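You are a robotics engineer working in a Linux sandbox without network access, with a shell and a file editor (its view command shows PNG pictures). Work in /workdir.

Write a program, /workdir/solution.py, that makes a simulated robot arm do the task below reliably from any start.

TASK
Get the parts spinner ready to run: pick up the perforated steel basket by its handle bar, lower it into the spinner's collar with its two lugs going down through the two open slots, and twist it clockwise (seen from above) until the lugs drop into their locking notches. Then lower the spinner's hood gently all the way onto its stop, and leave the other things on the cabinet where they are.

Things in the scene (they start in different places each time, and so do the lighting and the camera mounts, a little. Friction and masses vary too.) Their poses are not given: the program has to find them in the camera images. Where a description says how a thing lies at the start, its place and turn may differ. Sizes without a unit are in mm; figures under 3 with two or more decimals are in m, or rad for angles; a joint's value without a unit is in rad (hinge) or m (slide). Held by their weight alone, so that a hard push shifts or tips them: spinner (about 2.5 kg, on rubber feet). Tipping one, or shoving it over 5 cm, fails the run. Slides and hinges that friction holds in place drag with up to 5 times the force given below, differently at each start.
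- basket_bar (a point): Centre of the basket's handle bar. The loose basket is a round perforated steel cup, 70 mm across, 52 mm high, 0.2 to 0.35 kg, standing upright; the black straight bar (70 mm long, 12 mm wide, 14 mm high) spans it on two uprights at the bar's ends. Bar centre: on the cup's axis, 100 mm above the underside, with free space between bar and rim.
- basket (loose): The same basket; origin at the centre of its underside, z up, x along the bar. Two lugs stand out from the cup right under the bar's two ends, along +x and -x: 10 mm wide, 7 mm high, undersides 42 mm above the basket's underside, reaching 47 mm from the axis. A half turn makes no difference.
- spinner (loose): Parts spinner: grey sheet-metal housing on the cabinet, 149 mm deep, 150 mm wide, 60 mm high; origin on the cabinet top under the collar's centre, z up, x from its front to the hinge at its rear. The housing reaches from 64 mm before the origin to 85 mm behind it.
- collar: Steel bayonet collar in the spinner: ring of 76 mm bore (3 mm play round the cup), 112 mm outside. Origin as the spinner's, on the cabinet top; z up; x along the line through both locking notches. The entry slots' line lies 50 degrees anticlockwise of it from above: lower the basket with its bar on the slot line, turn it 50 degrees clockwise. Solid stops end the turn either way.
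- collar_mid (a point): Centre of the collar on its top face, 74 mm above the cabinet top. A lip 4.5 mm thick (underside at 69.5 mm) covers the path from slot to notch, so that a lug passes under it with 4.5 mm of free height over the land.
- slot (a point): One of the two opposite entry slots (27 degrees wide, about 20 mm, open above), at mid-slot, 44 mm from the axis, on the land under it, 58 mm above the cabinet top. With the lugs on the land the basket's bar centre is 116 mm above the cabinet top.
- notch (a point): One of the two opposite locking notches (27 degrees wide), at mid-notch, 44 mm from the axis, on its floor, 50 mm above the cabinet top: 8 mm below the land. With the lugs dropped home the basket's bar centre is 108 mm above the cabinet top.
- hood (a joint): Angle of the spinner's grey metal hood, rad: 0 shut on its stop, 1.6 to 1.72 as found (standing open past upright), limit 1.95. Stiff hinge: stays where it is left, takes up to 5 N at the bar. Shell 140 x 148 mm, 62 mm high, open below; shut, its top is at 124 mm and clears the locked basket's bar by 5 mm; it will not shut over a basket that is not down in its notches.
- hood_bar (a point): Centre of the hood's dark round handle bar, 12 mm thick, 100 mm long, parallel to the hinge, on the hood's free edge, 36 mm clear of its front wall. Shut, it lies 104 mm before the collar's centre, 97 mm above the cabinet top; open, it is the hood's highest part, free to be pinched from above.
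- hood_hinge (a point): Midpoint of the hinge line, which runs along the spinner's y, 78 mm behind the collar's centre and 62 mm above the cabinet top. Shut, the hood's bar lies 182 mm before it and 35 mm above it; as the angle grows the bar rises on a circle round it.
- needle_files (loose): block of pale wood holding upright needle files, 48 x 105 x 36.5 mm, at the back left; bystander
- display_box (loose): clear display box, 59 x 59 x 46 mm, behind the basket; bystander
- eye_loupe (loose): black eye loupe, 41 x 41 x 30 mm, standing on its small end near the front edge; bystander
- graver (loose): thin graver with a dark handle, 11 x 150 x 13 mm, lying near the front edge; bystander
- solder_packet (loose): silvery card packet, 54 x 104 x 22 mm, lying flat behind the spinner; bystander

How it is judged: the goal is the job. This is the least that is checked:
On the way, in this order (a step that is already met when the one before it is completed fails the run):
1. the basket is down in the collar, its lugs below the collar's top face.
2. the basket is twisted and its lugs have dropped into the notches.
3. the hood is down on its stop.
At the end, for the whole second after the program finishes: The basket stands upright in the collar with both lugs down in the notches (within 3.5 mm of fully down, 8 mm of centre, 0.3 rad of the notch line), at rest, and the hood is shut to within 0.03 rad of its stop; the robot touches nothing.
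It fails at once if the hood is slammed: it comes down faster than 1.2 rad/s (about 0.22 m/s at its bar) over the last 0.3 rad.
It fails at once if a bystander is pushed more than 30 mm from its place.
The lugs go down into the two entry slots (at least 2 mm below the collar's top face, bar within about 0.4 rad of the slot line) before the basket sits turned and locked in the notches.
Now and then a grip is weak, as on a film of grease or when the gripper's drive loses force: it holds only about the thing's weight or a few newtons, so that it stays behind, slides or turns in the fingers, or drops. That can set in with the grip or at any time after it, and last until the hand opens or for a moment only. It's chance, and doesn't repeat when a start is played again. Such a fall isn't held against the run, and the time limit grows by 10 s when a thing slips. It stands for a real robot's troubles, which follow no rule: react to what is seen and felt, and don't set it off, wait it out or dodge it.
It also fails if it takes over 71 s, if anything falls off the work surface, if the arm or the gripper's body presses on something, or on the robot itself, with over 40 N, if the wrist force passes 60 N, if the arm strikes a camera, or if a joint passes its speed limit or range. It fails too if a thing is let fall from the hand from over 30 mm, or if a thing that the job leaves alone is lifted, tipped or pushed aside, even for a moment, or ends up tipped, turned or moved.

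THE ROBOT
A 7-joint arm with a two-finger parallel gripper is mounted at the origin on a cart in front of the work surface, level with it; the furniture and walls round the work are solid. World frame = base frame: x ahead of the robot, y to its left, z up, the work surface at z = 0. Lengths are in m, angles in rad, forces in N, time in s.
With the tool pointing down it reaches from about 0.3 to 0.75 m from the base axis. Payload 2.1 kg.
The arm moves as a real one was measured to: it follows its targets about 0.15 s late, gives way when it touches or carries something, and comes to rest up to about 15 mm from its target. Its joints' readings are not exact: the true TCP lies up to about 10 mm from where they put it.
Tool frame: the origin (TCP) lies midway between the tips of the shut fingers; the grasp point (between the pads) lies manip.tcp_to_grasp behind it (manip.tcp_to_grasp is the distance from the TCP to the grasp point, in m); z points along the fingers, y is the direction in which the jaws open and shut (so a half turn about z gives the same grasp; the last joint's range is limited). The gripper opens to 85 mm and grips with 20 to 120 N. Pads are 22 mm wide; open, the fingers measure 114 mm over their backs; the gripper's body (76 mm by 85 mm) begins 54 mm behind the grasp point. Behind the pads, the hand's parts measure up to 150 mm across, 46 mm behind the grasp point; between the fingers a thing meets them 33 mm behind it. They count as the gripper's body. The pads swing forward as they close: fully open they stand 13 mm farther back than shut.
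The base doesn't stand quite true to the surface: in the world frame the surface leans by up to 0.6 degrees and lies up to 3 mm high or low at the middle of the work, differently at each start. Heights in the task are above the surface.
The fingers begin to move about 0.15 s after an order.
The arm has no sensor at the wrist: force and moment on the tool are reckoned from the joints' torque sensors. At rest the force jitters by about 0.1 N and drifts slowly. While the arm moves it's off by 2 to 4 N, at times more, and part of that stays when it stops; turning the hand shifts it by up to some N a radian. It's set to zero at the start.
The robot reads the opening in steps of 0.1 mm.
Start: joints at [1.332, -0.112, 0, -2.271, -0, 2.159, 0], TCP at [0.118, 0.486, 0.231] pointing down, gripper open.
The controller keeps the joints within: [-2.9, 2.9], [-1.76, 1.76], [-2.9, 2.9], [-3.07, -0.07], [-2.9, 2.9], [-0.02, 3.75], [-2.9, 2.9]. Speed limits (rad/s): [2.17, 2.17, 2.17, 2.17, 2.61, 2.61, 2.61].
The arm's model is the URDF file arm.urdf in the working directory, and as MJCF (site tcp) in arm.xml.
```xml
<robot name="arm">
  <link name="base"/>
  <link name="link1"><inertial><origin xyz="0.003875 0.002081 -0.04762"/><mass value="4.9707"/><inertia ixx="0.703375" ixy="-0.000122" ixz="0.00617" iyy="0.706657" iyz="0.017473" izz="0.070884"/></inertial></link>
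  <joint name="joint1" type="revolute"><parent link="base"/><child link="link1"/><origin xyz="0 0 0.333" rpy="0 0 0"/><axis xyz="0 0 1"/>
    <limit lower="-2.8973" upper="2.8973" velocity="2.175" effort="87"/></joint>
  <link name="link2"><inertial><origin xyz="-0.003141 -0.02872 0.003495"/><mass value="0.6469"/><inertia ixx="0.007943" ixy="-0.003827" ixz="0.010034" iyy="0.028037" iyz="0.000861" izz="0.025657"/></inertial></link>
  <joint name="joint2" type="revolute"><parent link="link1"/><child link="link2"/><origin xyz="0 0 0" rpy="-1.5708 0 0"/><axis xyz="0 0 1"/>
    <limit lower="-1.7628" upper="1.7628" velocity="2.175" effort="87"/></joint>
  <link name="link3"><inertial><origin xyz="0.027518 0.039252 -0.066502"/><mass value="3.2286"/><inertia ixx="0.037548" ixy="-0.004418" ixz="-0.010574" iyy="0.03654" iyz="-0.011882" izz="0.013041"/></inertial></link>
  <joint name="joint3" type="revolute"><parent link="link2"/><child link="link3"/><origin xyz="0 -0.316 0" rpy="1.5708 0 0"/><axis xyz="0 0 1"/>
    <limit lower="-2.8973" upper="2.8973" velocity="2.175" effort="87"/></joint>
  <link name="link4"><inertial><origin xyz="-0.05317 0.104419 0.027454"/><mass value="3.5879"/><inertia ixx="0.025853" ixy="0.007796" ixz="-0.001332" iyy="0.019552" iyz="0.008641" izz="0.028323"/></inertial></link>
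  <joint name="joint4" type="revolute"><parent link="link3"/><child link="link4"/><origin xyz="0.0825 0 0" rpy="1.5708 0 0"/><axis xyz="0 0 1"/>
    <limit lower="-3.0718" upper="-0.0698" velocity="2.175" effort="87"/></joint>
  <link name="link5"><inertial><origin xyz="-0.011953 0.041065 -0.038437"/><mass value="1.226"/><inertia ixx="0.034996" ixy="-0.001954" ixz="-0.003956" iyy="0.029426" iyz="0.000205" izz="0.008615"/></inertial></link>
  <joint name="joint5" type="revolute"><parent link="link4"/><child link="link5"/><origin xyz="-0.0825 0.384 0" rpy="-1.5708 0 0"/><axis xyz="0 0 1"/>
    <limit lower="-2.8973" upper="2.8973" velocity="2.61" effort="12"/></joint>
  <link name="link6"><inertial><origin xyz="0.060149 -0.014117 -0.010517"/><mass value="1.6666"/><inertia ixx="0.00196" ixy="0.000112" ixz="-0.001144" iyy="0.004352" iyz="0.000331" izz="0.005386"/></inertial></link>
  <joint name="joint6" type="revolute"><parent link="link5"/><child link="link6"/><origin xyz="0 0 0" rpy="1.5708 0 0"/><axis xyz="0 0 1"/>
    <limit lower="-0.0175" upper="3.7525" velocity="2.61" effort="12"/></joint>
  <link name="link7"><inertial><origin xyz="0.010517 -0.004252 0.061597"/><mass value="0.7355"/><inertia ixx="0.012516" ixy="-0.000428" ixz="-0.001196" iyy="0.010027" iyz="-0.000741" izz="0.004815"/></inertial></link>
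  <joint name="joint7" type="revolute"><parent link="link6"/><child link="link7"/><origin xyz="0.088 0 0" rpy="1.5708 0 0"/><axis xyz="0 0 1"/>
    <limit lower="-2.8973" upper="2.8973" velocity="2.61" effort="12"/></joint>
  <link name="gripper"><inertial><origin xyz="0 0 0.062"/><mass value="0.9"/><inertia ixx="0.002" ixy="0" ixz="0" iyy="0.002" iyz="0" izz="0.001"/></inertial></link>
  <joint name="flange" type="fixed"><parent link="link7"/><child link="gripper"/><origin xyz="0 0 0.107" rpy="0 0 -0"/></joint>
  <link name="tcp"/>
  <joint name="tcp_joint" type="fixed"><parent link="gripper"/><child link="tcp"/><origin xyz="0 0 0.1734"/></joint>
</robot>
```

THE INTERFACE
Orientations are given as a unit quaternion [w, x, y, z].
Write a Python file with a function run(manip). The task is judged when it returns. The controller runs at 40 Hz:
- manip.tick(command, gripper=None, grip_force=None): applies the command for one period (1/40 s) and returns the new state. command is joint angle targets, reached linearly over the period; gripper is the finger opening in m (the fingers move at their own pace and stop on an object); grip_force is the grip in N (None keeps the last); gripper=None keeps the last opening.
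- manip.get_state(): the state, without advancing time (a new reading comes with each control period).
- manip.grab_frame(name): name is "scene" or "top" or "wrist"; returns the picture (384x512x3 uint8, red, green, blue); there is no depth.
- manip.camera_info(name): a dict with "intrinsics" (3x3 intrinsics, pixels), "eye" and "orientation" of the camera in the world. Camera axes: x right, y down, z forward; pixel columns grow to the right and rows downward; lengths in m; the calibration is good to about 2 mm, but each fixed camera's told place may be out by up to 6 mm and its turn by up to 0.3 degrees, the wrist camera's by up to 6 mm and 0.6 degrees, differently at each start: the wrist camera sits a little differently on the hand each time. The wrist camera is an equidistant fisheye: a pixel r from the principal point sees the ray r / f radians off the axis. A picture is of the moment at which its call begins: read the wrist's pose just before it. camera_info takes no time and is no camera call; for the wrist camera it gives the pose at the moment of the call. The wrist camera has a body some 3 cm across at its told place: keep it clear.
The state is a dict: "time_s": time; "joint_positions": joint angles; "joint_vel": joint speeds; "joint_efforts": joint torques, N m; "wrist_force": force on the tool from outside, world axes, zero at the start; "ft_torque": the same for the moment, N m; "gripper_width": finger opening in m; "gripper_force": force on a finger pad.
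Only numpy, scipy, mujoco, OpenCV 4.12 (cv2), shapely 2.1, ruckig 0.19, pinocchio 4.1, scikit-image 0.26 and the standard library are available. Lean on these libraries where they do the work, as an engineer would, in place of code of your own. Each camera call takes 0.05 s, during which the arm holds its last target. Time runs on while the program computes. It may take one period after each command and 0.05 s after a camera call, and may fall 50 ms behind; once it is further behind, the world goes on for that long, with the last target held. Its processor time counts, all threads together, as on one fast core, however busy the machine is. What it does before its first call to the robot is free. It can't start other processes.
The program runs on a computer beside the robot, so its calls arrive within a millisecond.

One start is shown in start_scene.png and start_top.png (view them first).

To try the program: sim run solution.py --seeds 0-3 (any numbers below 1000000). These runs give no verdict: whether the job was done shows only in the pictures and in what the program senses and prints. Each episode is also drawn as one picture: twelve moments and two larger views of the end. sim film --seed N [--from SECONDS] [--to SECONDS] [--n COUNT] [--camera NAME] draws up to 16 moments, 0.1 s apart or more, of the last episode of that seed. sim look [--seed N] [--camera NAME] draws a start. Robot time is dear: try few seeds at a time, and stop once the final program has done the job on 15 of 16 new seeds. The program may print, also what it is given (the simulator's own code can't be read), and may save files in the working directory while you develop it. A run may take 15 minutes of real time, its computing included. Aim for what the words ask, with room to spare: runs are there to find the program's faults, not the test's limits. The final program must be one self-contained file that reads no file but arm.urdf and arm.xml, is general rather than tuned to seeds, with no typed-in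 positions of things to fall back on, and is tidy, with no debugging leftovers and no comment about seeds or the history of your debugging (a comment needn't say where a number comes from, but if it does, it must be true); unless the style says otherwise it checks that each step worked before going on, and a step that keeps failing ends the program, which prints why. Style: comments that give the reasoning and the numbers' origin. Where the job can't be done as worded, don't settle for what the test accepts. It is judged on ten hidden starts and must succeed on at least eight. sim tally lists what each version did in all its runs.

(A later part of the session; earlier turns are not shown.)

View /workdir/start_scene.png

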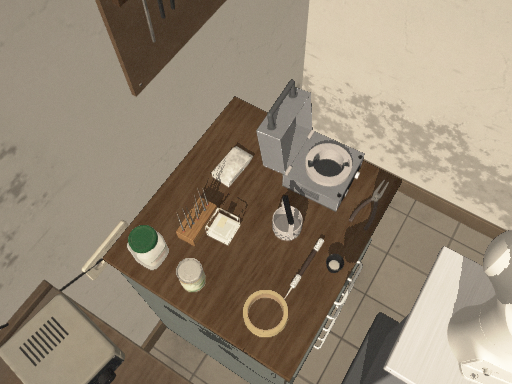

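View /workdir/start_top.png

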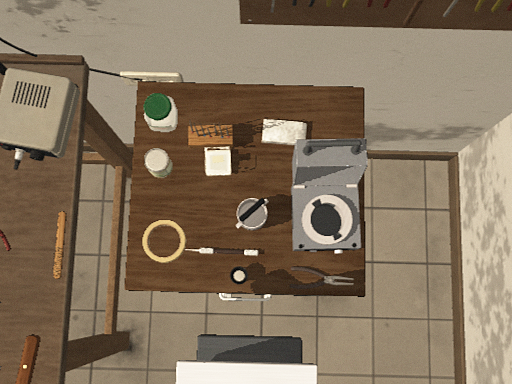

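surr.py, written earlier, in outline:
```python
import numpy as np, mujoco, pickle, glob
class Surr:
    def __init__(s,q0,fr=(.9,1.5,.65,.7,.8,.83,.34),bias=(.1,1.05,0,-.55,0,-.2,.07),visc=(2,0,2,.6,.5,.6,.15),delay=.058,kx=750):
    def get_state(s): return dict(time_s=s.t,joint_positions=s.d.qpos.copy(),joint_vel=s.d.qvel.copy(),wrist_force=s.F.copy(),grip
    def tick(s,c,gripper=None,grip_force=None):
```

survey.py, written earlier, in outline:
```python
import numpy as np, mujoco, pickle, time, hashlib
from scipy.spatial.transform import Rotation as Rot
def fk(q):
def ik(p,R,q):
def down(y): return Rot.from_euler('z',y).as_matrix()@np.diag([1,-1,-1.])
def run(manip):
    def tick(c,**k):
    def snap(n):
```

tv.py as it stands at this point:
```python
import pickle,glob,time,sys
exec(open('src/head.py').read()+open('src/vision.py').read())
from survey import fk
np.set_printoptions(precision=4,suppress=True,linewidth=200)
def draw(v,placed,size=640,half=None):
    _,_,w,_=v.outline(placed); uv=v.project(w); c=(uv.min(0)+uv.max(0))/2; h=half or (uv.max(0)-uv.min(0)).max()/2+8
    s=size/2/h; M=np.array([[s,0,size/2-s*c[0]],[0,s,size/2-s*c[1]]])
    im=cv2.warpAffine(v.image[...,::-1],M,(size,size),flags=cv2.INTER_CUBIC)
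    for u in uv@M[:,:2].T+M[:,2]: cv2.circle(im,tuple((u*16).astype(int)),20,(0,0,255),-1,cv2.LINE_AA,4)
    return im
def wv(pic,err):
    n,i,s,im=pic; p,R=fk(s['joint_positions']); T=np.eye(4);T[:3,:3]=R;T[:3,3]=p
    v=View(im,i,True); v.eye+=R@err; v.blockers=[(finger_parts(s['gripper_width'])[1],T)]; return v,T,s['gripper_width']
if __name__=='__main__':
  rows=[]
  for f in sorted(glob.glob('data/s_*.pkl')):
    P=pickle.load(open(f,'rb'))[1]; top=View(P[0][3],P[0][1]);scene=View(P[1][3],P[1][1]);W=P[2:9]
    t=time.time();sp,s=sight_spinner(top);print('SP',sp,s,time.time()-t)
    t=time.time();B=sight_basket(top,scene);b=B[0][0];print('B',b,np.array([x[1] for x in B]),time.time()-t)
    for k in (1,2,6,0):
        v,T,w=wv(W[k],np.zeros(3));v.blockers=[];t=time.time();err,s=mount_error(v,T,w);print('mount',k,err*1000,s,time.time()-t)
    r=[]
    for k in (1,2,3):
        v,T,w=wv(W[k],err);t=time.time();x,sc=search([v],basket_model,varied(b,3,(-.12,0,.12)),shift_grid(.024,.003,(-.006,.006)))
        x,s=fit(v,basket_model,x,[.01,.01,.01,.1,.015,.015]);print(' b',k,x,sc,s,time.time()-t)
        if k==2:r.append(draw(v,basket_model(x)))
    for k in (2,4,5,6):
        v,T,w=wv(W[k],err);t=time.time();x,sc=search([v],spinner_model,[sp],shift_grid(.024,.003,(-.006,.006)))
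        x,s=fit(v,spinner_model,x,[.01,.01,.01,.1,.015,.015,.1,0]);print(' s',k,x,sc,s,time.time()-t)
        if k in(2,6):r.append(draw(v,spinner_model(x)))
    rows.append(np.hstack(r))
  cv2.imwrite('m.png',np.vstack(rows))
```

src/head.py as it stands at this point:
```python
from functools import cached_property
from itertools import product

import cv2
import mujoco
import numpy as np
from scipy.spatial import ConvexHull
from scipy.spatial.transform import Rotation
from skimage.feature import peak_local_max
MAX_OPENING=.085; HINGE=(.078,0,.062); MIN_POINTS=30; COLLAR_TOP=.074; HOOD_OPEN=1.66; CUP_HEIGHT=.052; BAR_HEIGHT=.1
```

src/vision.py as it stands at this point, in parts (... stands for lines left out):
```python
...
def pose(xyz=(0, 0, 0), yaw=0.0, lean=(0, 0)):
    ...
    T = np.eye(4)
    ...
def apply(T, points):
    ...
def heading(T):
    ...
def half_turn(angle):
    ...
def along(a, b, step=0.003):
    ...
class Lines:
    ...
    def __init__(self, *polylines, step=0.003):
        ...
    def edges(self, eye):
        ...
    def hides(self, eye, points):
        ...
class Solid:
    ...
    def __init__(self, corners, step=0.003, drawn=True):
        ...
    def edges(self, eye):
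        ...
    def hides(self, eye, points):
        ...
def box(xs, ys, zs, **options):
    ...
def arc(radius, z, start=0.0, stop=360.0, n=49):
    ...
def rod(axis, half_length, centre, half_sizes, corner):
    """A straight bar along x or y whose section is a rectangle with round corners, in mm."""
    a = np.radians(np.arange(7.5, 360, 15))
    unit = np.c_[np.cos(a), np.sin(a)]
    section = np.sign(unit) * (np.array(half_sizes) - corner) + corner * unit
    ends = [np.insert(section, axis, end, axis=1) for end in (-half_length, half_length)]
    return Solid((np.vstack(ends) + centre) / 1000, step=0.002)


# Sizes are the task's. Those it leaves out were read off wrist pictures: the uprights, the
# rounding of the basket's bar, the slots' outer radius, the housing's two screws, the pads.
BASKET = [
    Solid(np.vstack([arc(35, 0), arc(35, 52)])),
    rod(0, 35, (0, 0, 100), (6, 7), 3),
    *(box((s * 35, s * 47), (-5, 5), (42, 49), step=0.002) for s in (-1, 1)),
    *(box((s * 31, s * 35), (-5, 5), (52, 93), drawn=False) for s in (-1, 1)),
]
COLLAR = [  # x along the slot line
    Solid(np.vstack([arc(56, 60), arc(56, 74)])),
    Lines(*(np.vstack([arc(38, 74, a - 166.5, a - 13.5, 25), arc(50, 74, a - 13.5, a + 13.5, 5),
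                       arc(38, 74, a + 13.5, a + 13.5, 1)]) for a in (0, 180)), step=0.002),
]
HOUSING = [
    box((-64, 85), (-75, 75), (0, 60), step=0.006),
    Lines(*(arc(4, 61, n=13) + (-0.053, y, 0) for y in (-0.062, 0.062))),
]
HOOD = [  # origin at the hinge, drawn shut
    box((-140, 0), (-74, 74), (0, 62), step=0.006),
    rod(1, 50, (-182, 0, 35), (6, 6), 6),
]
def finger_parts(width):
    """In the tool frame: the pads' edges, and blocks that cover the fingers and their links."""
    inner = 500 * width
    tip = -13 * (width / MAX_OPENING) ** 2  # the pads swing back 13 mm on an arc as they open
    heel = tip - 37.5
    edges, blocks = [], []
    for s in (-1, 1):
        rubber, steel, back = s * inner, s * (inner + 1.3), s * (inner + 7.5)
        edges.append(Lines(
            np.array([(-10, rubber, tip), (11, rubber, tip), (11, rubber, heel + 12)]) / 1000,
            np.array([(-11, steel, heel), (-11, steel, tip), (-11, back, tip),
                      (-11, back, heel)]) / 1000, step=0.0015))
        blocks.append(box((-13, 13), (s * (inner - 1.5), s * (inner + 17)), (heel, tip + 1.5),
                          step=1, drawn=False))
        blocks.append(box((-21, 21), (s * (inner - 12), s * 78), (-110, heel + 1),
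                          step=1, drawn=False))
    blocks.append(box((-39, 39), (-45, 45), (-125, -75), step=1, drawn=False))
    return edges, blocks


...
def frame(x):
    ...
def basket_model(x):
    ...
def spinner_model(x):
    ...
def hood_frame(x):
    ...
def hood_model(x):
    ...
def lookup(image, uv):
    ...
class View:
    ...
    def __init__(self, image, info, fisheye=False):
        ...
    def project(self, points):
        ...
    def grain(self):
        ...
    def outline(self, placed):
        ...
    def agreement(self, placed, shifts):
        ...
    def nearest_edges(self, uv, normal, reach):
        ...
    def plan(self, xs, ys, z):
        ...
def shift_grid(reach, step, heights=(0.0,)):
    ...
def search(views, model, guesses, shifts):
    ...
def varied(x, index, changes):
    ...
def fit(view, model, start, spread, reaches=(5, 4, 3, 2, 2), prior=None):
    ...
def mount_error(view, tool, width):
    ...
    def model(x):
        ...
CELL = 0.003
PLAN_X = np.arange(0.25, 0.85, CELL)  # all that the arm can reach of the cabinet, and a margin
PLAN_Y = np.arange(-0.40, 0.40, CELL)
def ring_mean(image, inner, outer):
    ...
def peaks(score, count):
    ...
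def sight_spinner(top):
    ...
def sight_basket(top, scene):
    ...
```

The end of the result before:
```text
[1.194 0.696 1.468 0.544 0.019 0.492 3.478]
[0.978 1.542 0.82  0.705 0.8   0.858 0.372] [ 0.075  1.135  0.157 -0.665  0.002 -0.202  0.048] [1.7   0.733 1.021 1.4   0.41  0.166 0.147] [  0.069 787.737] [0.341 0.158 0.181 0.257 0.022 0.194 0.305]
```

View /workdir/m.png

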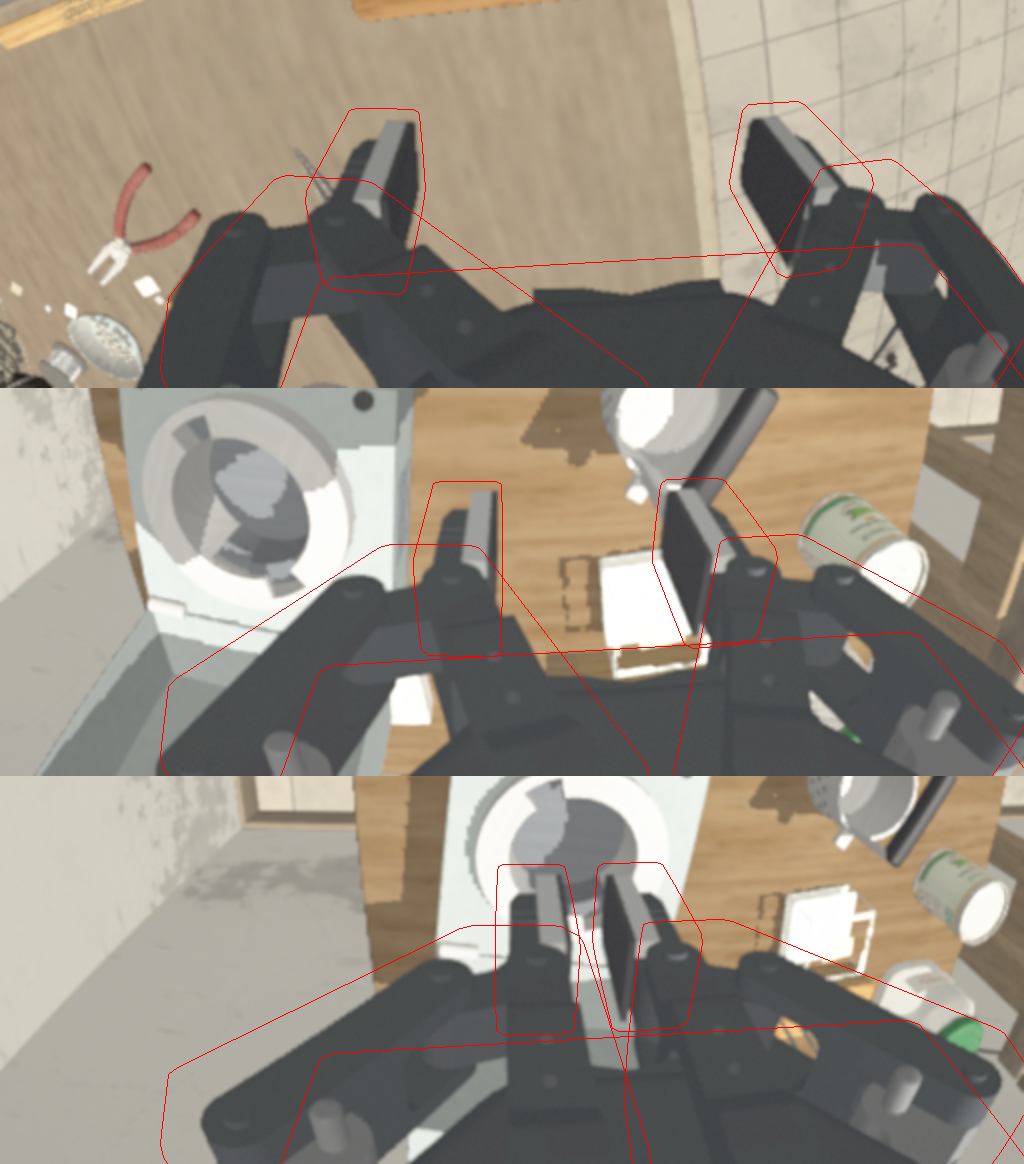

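```bash
cd /workdir; cat > src/arm.py <<'E'
# ---------------------------------------------------------------------------
# The arm
# ---------------------------------------------------------------------------

# Logged free moves fit, to 0.4 mrad, a servo with a spring and a damper at each joint and
# another at the flange, dry friction, a small standing torque and about 3 periods of delay.
# Left alone, friction stops the hand 4 to 7 mm short; the collar has 3 mm of play.
JOINT_SPRING = np.array([40, 30, 50, 25, 35, 25, 10.0])            # N m/rad
JOINT_DAMPER = np.array([5.7, 6.7, 6.0, 6.4, 3.4, 2.2, 1.15])      # N m s/rad
FLANGE_SPRING = np.array([780, 780, 780, 15, 15, 15.0])            # N/m, N m/rad
FLANGE_DAMPER = np.array([37, 37, 37, 2, 2, 2.0])
FRICTION = np.array([0.98, 1.54, 0.82, 0.70, 0.80, 0.86, 0.37])    # N m
STANDING_TORQUE = np.array([0.08, 1.14, 0.16, -0.66, 0, -0.20, 0.05])
DELAY = 3                                                          # periods

TOOL_DOWN = np.diag([1.0, -1.0, -1.0, 1.0])


def unpose(T, near_yaw):
    """The six parameters of a pose, the yaw taken within half a turn of near_yaw."""
    axis = np.cross((0, 0, 1), T[:3, 2])
    lean = axis[:2] / np.sinc(np.arccos(np.clip(T[2, 2], -1, 1)) / np.pi)
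    yaw = heading(pose(lean=-lean) @ T)
    return np.array([*T[:3, 3], near_yaw + (yaw - near_yaw + np.pi) % (2 * np.pi) - np.pi, *lean])


def ramp(start, goal, speeds, rise_time):
    """Points, one a period, of a straight, jerk-limited move from rest to rest."""
    n = len(start)
    problem, motion = ruckig.InputParameter(n), ruckig.Trajectory(n)
    problem.current_position, problem.target_position = list(start), list(goal)
    problem.max_velocity = list(speeds)
    problem.max_acceleration = [v / rise_time for v in speeds]
    problem.max_jerk = [v / rise_time / 0.15 for v in speeds]
    problem.synchronization = ruckig.Synchronization.Phase
    ruckig.Ruckig(n).calculate(problem, motion)
    return [np.array(motion.at_time(min(t, motion.duration))[0])
            for t in np.arange(PERIOD, motion.duration + PERIOD, PERIOD)]


class Arm:
    """Moves the hand: a frame at the grasp point, z up the hand, x along the pads.

    Hand poses are the six parameters that frame() takes. The wrist camera is on the -x side.
    """

    def __init__(self, manip):
        self.model = mujoco.MjModel.from_xml_path("arm.xml")
        self.data = mujoco.MjData(self.model)
        self.manip = manip
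        self.hand_to_tool = TOOL_DOWN @ pose((0, 0, manip.tcp_to_grasp))
        self.state = manip.get_state()
        self.plan = deque([self.state["joint_positions"]] * (DELAY + 1), maxlen=DELAY + 1)
        self.goal = unpose(self.hand(), 0.0)
        self.forces = deque([self.state["wrist_force"]], maxlen=4)
        self.trim = np.zeros(7)
        self.load = 0.0
        self.opening, self.grip = MAX_OPENING, None

    def tool_at(self, q):
        self.data.qpos[:] = q
        mujoco.mj_kinematics(self.model, self.data)
        mujoco.mj_comPos(self.model, self.data)
        T = pose(self.data.site_xpos[0])
        T[:3, :3] = self.data.site_xmat[0].reshape(3, 3)
        return T

    def tool(self):
        return self.tool_at(self.state["joint_positions"])

    def hand(self):
        return self.tool() @ np.linalg.inv(self.hand_to_tool)

    def force(self):
        return np.mean(self.forces, axis=0)

    def solve(self, hand):
        """Newton steps from the last planned joints; joint 3 is held at zero (elbow up)."""
        target = frame(hand) @ self.hand_to_tool
        q = self.plan[-1].copy()
        J = np.zeros((7, 7))
        J[6, 2] = 1
        for _ in range(10):
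            T = self.tool_at(q)
            turn = Rotation.from_matrix(target[:3, :3] @ T[:3, :3].T).as_rotvec()
            error = np.r_[target[:3, 3] - T[:3, 3], turn, -q[2]]
            if np.abs(error).max() < 1e-6:
                break
            mujoco.mj_jacSite(self.model, self.data, J[:3], J[3:6], 0)
            q += np.linalg.solve(J, error)
        low, high = self.model.jnt_range.T
        too_fast = np.abs(q - self.plan[-1]).max() > 1.9 * PERIOD  # the lowest limit is 2.17 rad/s
        if too_fast or np.any(q < low + 0.03) or np.any(q > high - 0.03):
            raise Failure(f"the hand cannot reach {np.round(hand[:3], 3)}")
        return q

    def step(self, hand, firm=True):
        """One period towards `hand`, with the servo's damping and friction paid in advance.

        Firm, the arm also works off its error. In contact it is not firm: it then gives way
        like a spring of about 1 N/mm.
        """
        q = self.solve(hand)
        speed = (q - self.plan[-1]) / PERIOD
        acceleration = (q - 2 * self.plan[-1] + self.plan[-2]) / PERIOD ** 2
        error = (self.plan[-DELAY] - self.state["joint_positions"]) * firm
        self.plan.append(q)
        self.goal = np.array(hand, float)

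        J, inertial = np.zeros((6, 7)), np.zeros(7)
        mujoco.mj_forward(self.model, self.data)
        mujoco.mj_jacBody(self.model, self.data, J[:3], J[3:], self.model.body("gripper").id)
        mujoco.mj_mulM(self.model, self.data, inertial, np.clip(acceleration, -4, 4))
        spring = np.diag(JOINT_SPRING) + (J.T * FLANGE_SPRING) @ J
        damper = np.diag(JOINT_DAMPER) + (J.T * FLANGE_DAMPER) @ J
        # Paying less than the full friction cannot drive a joint on its own, so nothing hunts.
        # The trim takes up the rest, and is capped so that a blocked arm builds no force.
        sliding = np.tanh(speed / V0 + error / E0)
        self.trim = np.clip(self.trim + KI * PERIOD * spring @ error, -FRICTION, FRICTION)
        torque = (inertial + damper @ speed + FS * FRICTION * sliding + self.trim
                  - STANDING_TORQUE + self.load * J[2])
        self.state = self.manip.tick(q + np.linalg.solve(spring, torque), self.opening, self.grip)
        self.forces.append(self.state["wrist_force"])

    def follow(self, path, firm=True, until=None):
        """Run along a path. Returns True if `until` ended it early."""
        for hand in path:
            self.step(hand, firm)
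            if until is not None and until():
                return True
        return False

    def move(self, goal, speed=0.25, turn=1.3, **options):
        speeds = [speed] * 3 + [turn, 0.6, 0.6]
        return self.follow(ramp(self.goal, goal, speeds, min(0.4, 0.1 + 2 * speed)), **options)

    def wait(self, seconds, **options):
        return self.follow([self.goal] * round(seconds / PERIOD), **options)

    def settle(self, tolerance=0.001, seconds=0.8):
        """Wait until the hand is still and within tolerance of its goal, or the time is up."""
        def there():
            return (np.linalg.norm(self.hand()[:3, 3] - self.goal[:3]) < tolerance
                    and np.abs(self.state["joint_vel"]).max() < 0.015)

        self.wait(DELAY * PERIOD)
        self.wait(seconds, until=there)
E
sed -i 's/^from functools/from collections import deque\nimport ruckig\nfrom functools/' src/head.py; cat >> src/head.py <<'E'
PERIOD=1/40
class Failure(Exception): pass
E
cat > ta.py <<'E'
from surr import Surr
exec(open('src/head.py').read()+open('src/vision.py').read()+open('src/arm.py').read())
np.set_printoptions(precision=2,suppress=True,linewidth=200)
import time
def trial(fs=1,load=0):
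    S=Surr(np.array([1.332,-.112,0,-2.271,0,2.159,0]),FRICTION*fs,STANDING_TORQUE,(1.7,.73,1,1.4,.4,.17,.15),.069,787);A=Arm(S);out=[];tr=[];ro=[]
    S.F[2]=-load
    for g,sp in [((.54,-.15,.2,.5,0,0),.35),((.5,.05,.18,-.8,0,0),.25),((.502,.047,.17,-.82,.01,0),.05),((.502,.047,.1,-.82,.01,0),.08),((.502,.047,.19,-.82,.01,0),.15),((.54,-.15,.19,.5,0,0),.25),((.542,-.151,.19,.51,0,.01),.05),((.542,-.151,.12,.51,0,.01),.04),((.542,-.151,.12,-.36,0,.01),.04)]:
        hist=deque([A.goal]*3,maxlen=3);e=[]
        def u():
            hist.append(A.goal);e.append(np.linalg.norm((A.hand()[:2,3]-hist[0][:2])));return False
        A.move(np.array(g),sp,until=u);t=S.t;A.settle();out.append((S.t-t,np.linalg.norm(A.hand()[:3,3]-g[:3])*1000,max(e)*1000,np.degrees(np.abs(unpose(A.hand(),0)-g)[3:].max())))
    return np.array(out)
if __name__=='__main__':
  for V0,E0,KI,FS in [(.005,.001,2,.85),(.005,.002,2,.85),(.005,.004,2,.85),(.005,.002,1,.85),(.005,.002,3.5,.85),(.01,.002,2,.95),(.003,.002,2,.7),(.002,.002,1,.95)]:
    print(V0,E0,KI,FS)
    for fs,l in((1,0),(.85,.7),(1.2,-.7)):
        o=trial(fs,l);print('   t %.2f'%o[:,0].mean(),'end',o[:,1],'trk',o[:,2],'ang %.2f'%o[:,3].max())
E
time OMP_NUM_THREADS=1 python ta.py
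```

```text
0.005 0.001 2 0.85
   t 0.43 end [0.96 0.65 0.55 0.98 0.97 0.95 0.94 0.86 0.42] trk [6.17 2.54 0.69 0.59 0.9  3.43 0.95 1.14 0.27] ang 0.16
   t 0.27 end [0.82 0.75 0.74 0.72 0.78 0.7  0.71 0.68 0.34] trk [5.71 2.91 0.74 0.61 0.75 2.84 0.72 0.7  0.33] ang 0.15
   t 0.64 end [1.17 0.86 0.96 1.27 1.39 1.15 0.97 0.82 0.82] trk [7.09 2.84 1.25 0.98 2.31 4.56 1.21 1.68 0.15] ang 0.96
0.005 0.002 2 0.85
   t 0.60 end [1.   0.9  0.69 0.97 1.08 1.05 0.99 0.85 0.44] trk [6.16 2.1  0.91 0.69 0.89 3.59 1.05 0.95 0.19] ang 0.17
   t 0.29 end [0.92 0.86 0.96 0.97 1.   0.93 0.67 0.87 0.42] trk [5.71 2.69 0.88 0.81 0.83 2.89 0.92 0.66 0.27] ang 0.17
   t 0.65 end [1.33 1.08 0.99 1.34 1.45 1.28 0.99 0.84 0.84] trk [7.1  2.77 1.41 1.07 2.35 5.27 1.27 1.69 0.19] ang 0.95
0.005 0.004 2 0.85
   t 0.74 end [1.39 1.01 1.18 0.98 1.38 1.26 1.2  0.86 0.56] trk [6.16 2.05 1.38 1.14 0.95 3.59 1.2  1.2  0.18] ang 0.27
   t 0.61 end [1.   0.99 1.   0.98 1.24 0.98 1.02 0.85 0.44] trk [5.71 2.32 1.11 0.94 1.07 2.37 0.98 0.98 0.25] ang 0.19
   t 0.69 end [1.91 1.46 0.99 1.3  1.53 1.68 1.02 0.84 0.84] trk [7.1  2.9  1.63 1.5  2.38 5.48 1.67 1.73 0.17] ang 0.98
0.005 0.002 1 0.85
   t 0.40 end [1.79 1.43 0.49 0.96 0.78 1.14 0.8  0.81 0.74] trk [6.7  3.14 1.37 0.44 1.29 3.49 1.12 1.17 0.37] ang 0.64
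   t 0.51 end [1.05 1.   0.71 0.99 0.99 1.03 0.86 0.85 0.59] trk [6.16 3.16 0.98 0.63 0.62 3.36 0.99 0.85 0.4 ] ang 0.47
   t 0.57 end [2.27 1.28 1.85 1.   0.88 1.09 0.99 0.71 0.67] trk [7.65 4.73 1.89 1.8  2.68 3.26 1.34 1.61 0.28] ang 0.99
0.005 0.002 3.5 0.85
   t 0.38 end [0.81 0.62 0.98 0.97 1.   0.81 0.97 0.79 0.38] trk [5.55 1.93 1.09 0.57 1.24 2.27 1.13 0.9  0.3 ] ang 0.15
   t 0.31 end [0.97 0.38 0.99 0.96 0.96 0.19 0.47 0.83 0.34] trk [5.22 2.54 0.84 1.01 1.22 2.23 0.72 0.44 0.3 ] ang 0.12
   t 0.51 end [0.51 0.7  0.95 0.99 1.21 0.92 1.   0.73 0.39] trk [6.48 2.35 1.51 0.99 2.09 3.04 1.11 1.91 0.16] ang 0.48
0.01 0.002 2 0.95
   t 0.48 end [0.98 0.98 0.83 1.   1.   0.99 1.   0.79 0.44] trk [5.78 2.45 0.9  0.84 0.81 3.35 1.08 0.95 0.26] ang 0.18
   t 0.27 end [0.83 0.55 0.8  0.28 0.82 0.45 0.98 0.66 0.43] trk [5.47 2.67 0.89 0.7  0.84 2.77 1.06 0.95 0.35] ang 0.15
   t 0.66 end [1.14 0.96 0.97 1.   1.11 1.03 1.18 0.8  0.53] trk [6.54 2.34 1.09 0.88 1.66 4.96 1.52 1.35 0.25] ang 0.22
0.003 0.002 2 0.7
   t 0.57 end [1.09 0.99 0.79 1.08 1.35 1.16 0.98 0.86 0.86] trk [7.   2.61 0.97 0.76 1.89 4.41 1.13 1.51 0.19] ang 0.99
   t 0.55 end [0.99 0.84 0.72 0.97 1.1  1.12 1.   0.87 0.47] trk [6.25 2.12 0.85 0.6  1.02 3.05 1.   1.17 0.28] ang 0.21
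   t 0.62 end [1.98 1.11 0.99 1.31 1.5  1.57 1.   0.87 0.87] trk [7.94 4.   1.98 1.35 3.4  3.51 1.57 2.54 0.35] ang 0.85
0.002 0.002 1 0.95
   t 0.56 end [1.31 1.14 0.48 0.99 1.04 1.24 0.57 0.84 0.73] trk [6.34 3.07 1.11 0.5  0.56 3.33 1.21 0.75 0.35] ang 0.53
   t 0.33 end [0.99 0.86 0.55 0.47 0.79 0.86 0.99 0.86 0.53] trk [5.96 3.04 0.94 0.61 0.76 2.77 0.99 1.01 0.27] ang 0.36
   t 0.53 end [2.19 1.55 0.99 1.01 0.83 1.52 0.78 0.77 0.73] trk [7.08 3.54 1.54 0.9  1.9  3.3  1.47 1.35 0.32] ang 1.02

real	0m9.106s
user	0m8.929s
sys	0m0.064s
```

```bash
cd /workdir; sed -i 's/self.plan\[-DELAY\]/self.plan[0]/' src/arm.py; sed -i 's/in \[(.005,.001,2,.85).*/in [(.005,.001,2,.9),(.005,.0015,3,.9),(.005,.001,3,.85),(.005,.001,4,.9)]:/' ta.py; OMP_NUM_THREADS=1 python ta.py
```

```text
0.005 0.001 2 0.9
   t 0.25 end [0.96 0.97 0.29 0.6  0.98 0.99 0.17 0.19 0.21] trk [10.44  5.02  0.85  0.5   0.75  4.83  0.94  0.61  0.16] ang 0.44
   t 0.25 end [0.97 0.96 0.46 0.53 0.98 0.96 0.16 0.19 0.18] trk [9.98 4.92 0.84 0.46 0.51 4.67 0.91 0.24 0.13] ang 0.44
   t 0.29 end [0.98 0.96 0.98 0.51 0.98 0.95 0.19 0.18 0.33] trk [11.18  5.04  1.62  1.    2.24  4.77  0.97  1.2   0.3 ] ang 0.43
0.005 0.0015 3 0.9
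   t 0.31 end [0.98 0.26 0.52 0.73 0.6  0.68 0.88 0.18 0.18] trk [10.7   5.57  1.34  0.54  0.81  5.24  0.66  0.76  0.11] ang 0.16
   t 0.28 end [0.97 0.22 0.45 0.59 0.7  0.6  0.69 0.18 0.18] trk [10.43  5.55  0.71  0.4   0.67  5.14  0.57  0.58  0.11] ang 0.19
   t 0.41 end [1.   0.31 0.99 0.56 0.96 0.68 1.01 0.19 0.19] trk [11.26  5.59  2.32  1.22  2.37  5.19  0.81  3.13  0.12] ang 0.17
0.005 0.001 3 0.85
   t 0.29 end [0.98 0.13 0.61 0.69 0.48 0.37 0.68 0.18 0.18] trk [10.78  5.55  1.35  0.62  1.12  5.25  0.55  0.9   0.1 ] ang 0.18
   t 0.28 end [0.99 0.06 0.36 0.59 0.56 0.42 0.66 0.18 0.18] trk [10.5   5.54  0.7   0.42  0.67  5.12  0.53  0.58  0.11] ang 0.23
   t 0.32 end [0.98 0.29 0.97 0.56 0.96 0.43 0.81 0.2  0.19] trk [11.46  5.57  2.3   1.39  2.73  5.21  0.68  1.56  0.13] ang 0.17
0.005 0.001 4 0.9
   t 0.25 end [0.95 0.4  0.26 0.54 0.8  0.17 0.88 0.22 0.18] trk [10.9   6.07  1.    0.42  0.95  5.62  0.76  0.92  0.15] ang 0.33
   t 0.26 end [0.92 0.54 0.99 0.3  0.64 0.37 0.78 0.15 0.18] trk [10.87  5.94  0.51  0.37  0.71  5.59  0.77  0.61  0.13] ang 0.31
   t 0.32 end [0.82 0.31 0.84 0.63 0.8  0.11 0.96 0.32 0.25] trk [11.36  6.22  1.92  1.2   2.63  5.67  0.89  1.73  0.22] ang 0.31
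```

```bash
cd /workdir; python - <<'E'
s=open('src/arm.py').read()
s=s.replace("speed / V0 + error / E0","speed / 0.005 + error / 0.001").replace("KI * PERIOD","3 * PERIOD").replace("FS * FRICTION","0.85 * FRICTION")
open('src/arm.py','w').write(s)
s=open('src/vision.py').read()
a=s.index("        blocks.append(box((-13, 13)");b=s.index("    return edges, blocks")
s=s[:a]+'''        blocks.append(box((-12.5, 12.5), (s * (inner - 1.5), s * (inner + 16)), (heel, tip + 1.5),
                          step=1, drawn=False))
        links = [(14, inner + 3, heel + 2), (14, inner + 22, heel + 2), (18, inner, heel - 12),
                 (18, 3, -100), (10, 75, -80), (15, 65, -100)]
        blocks.append(Solid(np.array([(side * x, s * y, z) for x, y, z in links
                                      for side in (-1, 1)]) / 1000, step=1, drawn=False))
    blocks.append(box((-17, 17), (-45, 45), (-125, -82), step=1, drawn=False))
'''+s[b:]
s=s.replace("arc(4, 61, n=13) + (-0.053, y, 0) for y in (-0.062, 0.062)","arc(4.5, 61, n=13) + (-0.057, y, 0) for y in (-0.062, 0.062)")
open('src/vision.py','w').write(s)
E
cat > src/head.py <<'E'
"""Load the parts spinner: basket into the bayonet collar, twist it home, shut the hood.

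The fixed cameras give a first sight of the spinner and the basket. All fine measurement is
done with the wrist camera, close to where the hand will act, by fitting the things' known
outlines to the picture. The arm's reading errors then cancel: camera and fingers share them.
Every step is checked by sight or by feel and tried again if it did not work.

Units are m, rad, N and s, except that shapes are drawn in mm.
"""

from collections import deque
from functools import cached_property
from itertools import product

import cv2
import mujoco
import numpy as np
import ruckig
from scipy.spatial import ConvexHull
from scipy.spatial.transform import Rotation
from skimage.feature import peak_local_max

cv2.setNumThreads(1)  # the processor time of all threads counts, so more gain nothing

# From the task's description.
PERIOD = 1 / 40
MAX_OPENING = 0.085
CUP_HEIGHT = 0.052
BAR_HEIGHT = 0.100                  # basket's bar above its underside
BAR_WIDTH = 0.012                   # both the basket's bar and the hood's
BASKET_WEIGHT = 2.7                 # middle of 0.2 to 0.35 kg
COLLAR_TOP = 0.074
ON_COLLAR = 0.032                   # height of the basket's underside: lugs on the collar's top,
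ON_LAND = 0.016                     # lugs on the land under the slots,
IN_NOTCH = 0.008                    # lugs home
TWIST = np.radians(50)
HINGE = (0.078, 0, 0.062)           # in the spinner
HOOD_BAR = (-0.182, 0, 0.035)       # from the hinge, hood shut
HOOD_OPEN = 1.66                    # middle of 1.6 to 1.72

MIN_POINTS = 30                     # a fit to fewer edge points than this is not believed
MIN_SUPPORT = 0.5


class Setback(Exception):
    """A step did not work, but can be tried again."""


class Failure(Exception):
    """The job cannot go on."""


E
cat > src/job.py <<'E'
# ---------------------------------------------------------------------------
# The job
# ---------------------------------------------------------------------------

CLEARANCE = 0.015     # of the carried basket over the collar
LOOK_HEIGHT = 0.19    # of the hand when looking down; its tips then clear every loose thing
OVER_HOOD = 0.31      # hand height at which the tips pass 45 mm over the open hood's bar
HOOD_LEAN = 0.35


def backed_off(hand, distance):
    """The hand pose drawn back along the fingers."""
    return np.r_[hand[:3] + distance * frame(hand)[:3, 2], hand[3:]]


def at_height(hand, z):
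    return np.r_[hand[:2], z, hand[3:]]


class Job:
    def __init__(self, manip):
        self.manip = manip
        self.arm = Arm(manip)
        self.mount = np.zeros(3)   # the wrist camera's true place less its told one, tool frame
        self.spinner = None        # parameters of spinner_model and hood_model
        self.basket = None         # parameters of basket_model, when last seen standing
        self.held = None           # the basket's pose in the hand

    def say(self, text):
        print(f"{self.arm.state['time_s']:5.1f} s  {text}")

    def retry(self, step, tries):
        for _ in range(tries):
            try:
                return step()
            except Setback as why:
                self.say(why)
                reason = why
        raise Failure(f"{step.__name__} failed {tries} times, last because {reason}")

    # Seeing

    def fixed_view(self, name):
        return View(self.manip.grab_frame(name), self.manip.camera_info(name))

    def wrist_view(self):
        """A wrist picture with the arm at rest; arm.state is that of the picture's moment."""
        arm = self.arm
        arm.settle()
        arm.state = self.manip.get_state()
        info = self.manip.camera_info("wrist")
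        view = View(self.manip.grab_frame("wrist"), info, fisheye=True)
        view.eye += arm.tool()[:3, :3] @ self.mount
        view.blockers.append((finger_parts(arm.state["gripper_width"])[1], arm.tool()))
        return view

    def calibrate_camera(self):
        view = self.wrist_view()
        view.blockers.clear()
        error, support = mount_error(view, self.arm.tool(), self.arm.state["gripper_width"])
        if support < MIN_SUPPORT:
            raise Setback("the finger pads were not made out")
        self.mount += error

    def first_sight(self):
        top, scene = self.fixed_view("top"), self.fixed_view("scene")
        self.spinner, support = sight_spinner(top)
        if support < MIN_SUPPORT:
            raise Setback("the spinner was not found")
        self.basket, score = sight_basket(top, scene)[0]
        if score < 0.3:
            raise Setback("the basket was not found")

    def fit_spinner(self, view, reach):
        """Refine the spinner's pose, which is thought to be known to within `reach`."""
        shifts = shift_grid(reach, min(0.003, reach / 3), (-reach / 4, 0, reach / 4))
        x, _ = search([view], spinner_model, [self.spinner], shifts)
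        x, support = fit(view, spinner_model, x, [0.01, 0.01, 0.01, 0.05, 0.015, 0.015, 0.05, 0])
        if support < MIN_SUPPORT:
            raise Setback("the collar was not made out")
        self.spinner = x

    def fit_basket(self, view, reach):
        """Refine the pose of the standing basket."""
        guess = np.r_[self.basket[:4], self.spinner[4:6]]  # both stand on the same surface
        x, _ = search([view], basket_model, varied(guess, 3, (-0.12, 0, 0.12)),
                      shift_grid(reach, 0.003, (-0.008, 0, 0.008)))
        x, support = fit(view, basket_model, x, [0.01, 0.01, 0.01, 0.1, 0.005, 0.005])
        if support < MIN_SUPPORT:
            raise Setback("the basket was not made out")
        self.basket = x

    def fit_held(self, view):
        """Measure the basket in the hand. The pads fix y, yaw and roll; the rest can slip."""
        hand = self.arm.hand()
        guess = unpose(self.held, 0.0)
        drops = np.outer(np.arange(-0.030, 0.0061, 0.002), (0, 0, 1))

        def model(x):
            return [(BASKET, hand @ frame(x))]

        x, _ = search([view], model, [guess], drops)
        x, support = fit(view, model, x, [0.004, 0.001, 0.004, 0.01, 0.005, 0.01])
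        if support < MIN_SUPPORT:
            raise Setback("the basket is not in the hand as it was")
        self.held = frame(x)
        return x - guess

    def in_collar(self, basket):
        """A basket pose (4x4) in the collar: x, y, z, and the yaw from the slot line."""
        x = unpose(np.linalg.inv(spinner_model(self.spinner)[1][1]) @ basket, 0.0)
        x[3] = half_turn(x[3])
        return x

    # The basket

    def slot_yaw(self):
        return self.spinner[3] + self.spinner[6]

    def survey_spinner(self):
        self.arm.opening = MAX_OPENING
        self.arm.move(np.r_[self.spinner[:2], LOOK_HEIGHT, self.spinner[3], 0, 0], speed=0.4)
        self.fit_spinner(self.wrist_view(), 0.03)

    def grasp_pose(self):
        """Of the two ways round, the one that keeps the camera off the hood and turns least."""
        bar = apply(frame(self.basket), (0, 0, BAR_HEIGHT))
        near = self.slot_yaw() + half_turn(self.basket[3] - self.slot_yaw())

        def cost(hand):
            eye = apply(np.linalg.inv(frame(self.spinner)) @ frame(hand), (-0.073, -0.018, 0))
            gap = np.hypot(max(HINGE[0] - eye[0], 0), max(abs(eye[1]) - 0.074, 0))
            return abs(hand[3] - 0.2) + 10 * (gap < 0.05) + 100 * (abs(hand[3]) > 2.5)

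        return min((np.r_[bar, near + k * np.pi, self.basket[4:]] for k in (-1, 0, 1)), key=cost)

    def close_on_bar(self, force):
        arm = self.arm
        arm.opening, arm.grip = 0.0, force
        widths = deque([np.inf], maxlen=5)

        def stopped():
            widths.append(arm.state["gripper_width"])
            return widths[-1] < 2 * BAR_WIDTH and np.ptp(widths) < 0.0003

        arm.wait(1.5, firm=False, until=stopped)
        if abs(widths[-1] - BAR_WIDTH) > 0.004:
            raise Setback(f"the fingers closed to {1000 * widths[-1]:.0f} mm, not on the bar")

    def open_to(self, width):
        arm = self.arm
        arm.opening, arm.load, self.held = width, 0.0, None
        arm.wait(1.0, firm=False, until=lambda: arm.state["gripper_width"] > width - 0.003)

    def lost(self):
        return self.arm.state["gripper_width"] < BAR_WIDTH - 0.005

    def feel(self, goal, speed, limit, **options):
        """Move until the force against the hand has grown by `limit`; True if it did."""
        arm = self.arm
        rest, back = arm.force(), arm.goal[:3] - goal[:3]
        back /= np.linalg.norm(back)
        return arm.move(goal, speed, until=lambda: (arm.force() - rest) @ back > limit, **options)

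    def take_basket(self):
        arm = self.arm
        arm.opening = 0.06
        arm.move(at_height(self.grasp_pose(), LOOK_HEIGHT - 0.02))
        self.fit_basket(self.wrist_view(), 0.03)
        grasp = self.grasp_pose()
        arm.opening = 0.04
        arm.move(backed_off(grasp, 0.045), speed=0.1)
        self.fit_basket(self.wrist_view(), 0.006)
        grasp = self.grasp_pose()
        if self.feel(grasp, 0.08, 12):
            raise Setback("the fingers met something on the way to the bar")
        arm.settle()
        self.close_on_bar(60)
        x = unpose(np.linalg.inv(arm.hand()) @ frame(self.basket), 0.0)
        self.held = pose((x[0], 0, x[2]), 0, (0, x[5]))

    def hand_for(self, height, yaw=0.0):
        """The hand pose that puts the held basket on the collar's axis; yaw from the slots."""
        basket = spinner_model(self.spinner)[1][1] @ pose((0, 0, height), yaw)
        return unpose(basket @ np.linalg.inv(self.held), self.slot_yaw())

    def carry(self):
        arm = self.arm
        arm.load = BASKET_WEIGHT
        arm.move(backed_off(arm.goal, 0.02), speed=0.1)
        print("held", self.fit_held(self.wrist_view()))
        over = self.hand_for(COLLAR_TOP + CLEARANCE)
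        arm.move(at_height(arm.goal, over[2]))
        spinner = frame(self.spinner)
        here = apply(np.linalg.inv(spinner), arm.goal[:3])
        if here[0] > 0.02:
            arm.move(np.r_[apply(spinner, (0.01, *here[1:])), arm.goal[3:]], until=self.lost)
        arm.move(over, until=self.lost)

    def insert(self):
        arm = self.arm
        view = self.wrist_view()
        print("held", self.fit_held(view))
        view.blockers.append((BASKET, arm.hand() @ self.held))
        before = self.spinner
        self.fit_spinner(view, 0.006)
        print("spinner", self.spinner - before)
        arm.move(self.hand_for(COLLAR_TOP + 0.006), speed=0.05)
        arm.settle(0.0007)
        hit = self.feel(self.hand_for(COLLAR_TOP - 0.008), 0.03, 7)
        hit = hit or self.feel(self.hand_for(ON_LAND - 0.015), 0.03, 7, firm=False)
        arm.wait(0.1, firm=False)
        x = self.in_collar(arm.hand() @ self.held)
        print("landed", hit, x, arm.force())
        if not hit or abs(x[2] - ON_LAND) > 0.007:
            raise Failure("the basket did not go down into the slots")
        return x[2]

    def twist(self, land):
        arm = self.arm
        arm.move(self.hand_for(land + 0.002), speed=0.03)
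        arm.settle()
        rest = arm.state["ft_torque"][2]
        arm.move(self.hand_for(land + 0.002, -TWIST), turn=0.7, firm=False,
                 until=lambda: arm.state["ft_torque"][2] - rest > 1.0)
        arm.wait(0.2, firm=False)
        hit = self.feel(self.hand_for(land - 0.02, -TWIST), 0.03, 7, firm=False)
        arm.wait(0.1, firm=False)
        x = self.in_collar(arm.hand() @ self.held)
        print("dropped", hit, x, land - x[2], arm.force())
        self.basket = unpose(arm.hand() @ self.held, 0.0)
        arm.move(unpose(arm.hand(), arm.goal[3]), speed=0.05, firm=False)
        self.open_to(0.05)
        arm.move(backed_off(arm.goal, 0.06), speed=0.15)
        view = self.wrist_view()
        self.fit_basket(view, 0.006)
        view.blockers.append((BASKET, frame(self.basket)))
        self.fit_spinner(view, 0.006)
        print("seen", self.in_collar(frame(self.basket)))

    # The hood

    def hood_hand(self, x):
        bar = apply(hood_frame(x), HOOD_BAR)
        return np.r_[bar, x[3] - np.pi / 2, HOOD_LEAN * np.sin(x[3]), -HOOD_LEAN * np.cos(x[3])]

    def fit_hood(self, view, angles):
        x, _ = search([view], hood_model, varied(self.spinner, 7, angles),
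                      shift_grid(0.004, 0.002))
        x, support = fit(view, hood_model, x, [0.003, 0.003, 0.003, 0.015, 0.005, 0.005, 0, 0.1])
        print("hood", x - self.spinner, x[7], support)
        if support < MIN_SUPPORT:
            raise Setback("the hood was not made out")
        return x

    def shut_hood(self):
        arm = self.arm
        arm.opening = 0.05
        above = backed_off(self.hood_hand(self.spinner), 0.07)
        front = apply(frame(self.spinner), (0, 0, OVER_HOOD))
        arm.move(np.r_[front, arm.goal[3:]])
        arm.move(above)
        hood = self.fit_hood(self.wrist_view(), np.arange(-0.1, 0.101, 0.02))
        grasp = self.hood_hand(hood)
        arm.opening = 0.04
        arm.move(backed_off(grasp, 0.04), speed=0.1)
        self.feel(grasp, 0.08, 12)
        arm.settle()
        self.close_on_bar(25)
        shut = np.r_[self.spinner[:7], 0.0]
        rest = arm.force()
        for (k,) in ramp([0], [1 - 0.05 / hood[7]], [0.5 / hood[7]], 0.5):
            arm.step(self.hood_hand(hood + k * (shut - hood)), firm=False)
        hit = self.feel(arm.goal - (0, 0, 0.04, 0, 0, 0), 0.025, 8, firm=False)
        arm.wait(0.1, firm=False)
        print("shut", hit, arm.force() - rest, arm.hand()[:3, 3] - self.hood_hand(shut)[:3])
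        arm.move(unpose(arm.hand(), arm.goal[3]), speed=0.05, firm=False)
        self.open_to(0.03)
        arm.move(backed_off(arm.goal, 0.08), speed=0.12)
        self.spinner = shut
        self.fit_hood(self.wrist_view(), np.arange(0, 0.2, 0.02))


def run(manip):
    np.set_printoptions(precision=4, suppress=True, linewidth=150)
    job = Job(manip)
    try:
        job.retry(job.first_sight, 2)
        job.retry(job.calibrate_camera, 2)
        job.retry(job.survey_spinner, 2)
        job.take_basket()
        job.carry()
        job.twist(job.insert())
        job.shut_hood()
    except (Failure, Setback) as why:
        job.say(f"stopped: {why}")
E
cat > src/dev.py <<'E'

# ---- development logging (not part of the solution) ----
import pickle as _pk, hashlib as _hl, traceback as _tb
_run, _fit = run, fit
_LOG, _FITS, _FR = [], [], []
def fit(view, model, start, spread, *a, **k):
    x, s = _fit(view, model, start, spread, *a, **k)
    _FITS.append(dict(t=_LOG[-1][1]['time_s'] if _LOG else 0, name=model.__name__, x=x.copy(), s=s, view=view, placed=model(x), blockers=list(view.blockers)))
    return x, s
class _M:
    def __init__(s, m): s.m = m; s.tcp_to_grasp = m.tcp_to_grasp; s.get_state = m.get_state; s.camera_info = m.camera_info
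    def grab_frame(s, n):
        i, st = s.m.camera_info(n), s.m.get_state(); im = s.m.grab_frame(n); _FR.append((n, i, st, im)); return im
    def tick(s, c, g=None, f=None):
        g = _hook(s, g)
        st = s.m.tick(c, g, f); _LOG.append((c, st, g)); return st
def _hook(s, g): return g
def run(manip):
    try: _run(_M(manip))
    except Exception: print(_tb.format_exc())
    tag = _hl.md5(manip.camera_info('top')['eye'].tobytes()).hexdigest()[:4]
    out = []
    for f in _FITS:
        v = f['view']; v.blockers = f['blockers']
        out.append(dict(t=f['t'], name=f['name'], x=f['x'], s=f['s'], image=v.image, uv=v.project(v.outline(f['placed'])[2])))
    _pk.dump((_LOG, _FR, out), open(f'data/r_{tag}.pkl', 'wb'))
    print('tag', tag, 'supports', ' '.join(f"{f['name'][:2]}{f['s']:.2f}" for f in _FITS))
E
cat > build.sh <<'E'
(cat src/head.py src/vision.py; printf '\n\n'; cat src/arm.py; printf '\n\n'; cat src/job.py) > solution.py; cat solution.py src/dev.py > dev.py
E
cat > show.py <<'E'
import pickle,sys,cv2,numpy as np
log,fr,fits=pickle.load(open(f'data/r_{sys.argv[1]}.pkl','rb'))
a=int(sys.argv[2]) if len(sys.argv)>2 else 2
ims=[];size=480
for f in fits[a:a+16]:
    uv=f['uv'] if len(f['uv']) else np.array([[0,0],[512,384.]]);c=(uv.min(0)+uv.max(0))/2;h=(uv.max(0)-uv.min(0)).max()/2+20
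    s=size/2/h;M=np.array([[s,0,size/2-s*c[0]],[0,s,size/2-s*c[1]]])
    im=cv2.warpAffine((255*(f['image'][...,::-1]/255)**.8).astype(np.uint8),M,(size,size),flags=cv2.INTER_CUBIC)
    for u in uv@M[:,:2].T+M[:,2]: cv2.circle(im,tuple((u*16).astype(int)),14,(0,0,255),-1,cv2.LINE_AA,4)
    cv2.putText(im,f"{f['t']:.1f} {f['name']} {f['s']:.2f}",(5,20),0,.6,(0,255,0),2);ims.append(im)
while len(ims)%4: ims.append(np.zeros_like(ims[0]))
cv2.imwrite('m.png',np.vstack([np.hstack(ims[i:i+4]) for i in range(0,len(ims),4)]))
E
cat > trace.py <<'E'
import pickle,sys,numpy as np
from survey import fk
np.set_printoptions(precision=1,suppress=True,linewidth=200,floatmode='fixed')
log,fr,fits=pickle.load(open(f'data/r_{sys.argv[1]}.pkl','rb'))
a,b,n=float(sys.argv[2]),float(sys.argv[3]),int(sys.argv[4])
for c,s,g in [l for l in log if a<=l[1]['time_s']<=b][::n]:
    p,R=fk(s['joint_positions']);print('%.2f'%s['time_s'],(p-.0187*R[:,2])*1000,'yaw %.1f'%np.degrees(np.arctan2(R[1,0],R[0,0])),'F',s['wrist_force'],'M',np.array2string(s['ft_torque'],precision=2),'w %.1f g %.1f'%(s['gripper_width']*1000,s['gripper_force']))
E
mv trace.py trc.py; sh build.sh; sim run dev.py --seeds 1
```

```text
seed 1: ran (34.61 s, 0.23 s of it while the program computed)
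  peaks (forces smoothed over 0.04 s; joint_speed as a share of its limit): {'wrist_N': 19.31, 'joint_speed': 0.6}
  printed:
    held [ 0.      0.0001  0.0024  0.002   0.0009 -0.0008]
    held [ 0.0007  0.0001 -0.0018 -0.0002 -0.0015 -0.0059]
    spinner [-0.0006 -0.0006  0.0007 -0.0019 -0.0098  0.0014 -0.0074  0.    ]
    landed True [ 0.0024  0.0001  0.0124  0.0025 -0.0016 -0.0051] [-3.7222  1.4615  5.4763]
    dropped True [-0.0013 -0.0003  0.0043 -0.8683 -0.001   0.006 ] 0.00810077983116879 [-5.8845  1.512   4.5485]
    seen [-0.0009 -0.002   0.0045 -0.8676 -0.0029 -0.0047]
    hood [ 0.0021 -0.0057 -0.0015 -0.0082 -0.002   0.0003  0.     -0.0283] 1.6317137684100569 0.6425855513307985
    shut True [-6.0772  2.9433 11.8993] [ 0.0006  0.0035 -0.001 ]
    hood [ 0.0017  0.0052 -0.0028 -0.0082 -0.0007  0.0008  0.     -0.0114] -0.011399077356434207 0.7520325203252033
    tag b5ab supports sp0.92 sp0.38 mo0.66 sp0.85 ba0.81 ba0.77 mo0.76 mo0.64 sp0.88 ba0.66 sp0.80 ho0.64 ho0.75
seed 1 drawn, picture: /workdir/pics/film_5_1.png
1 run
```

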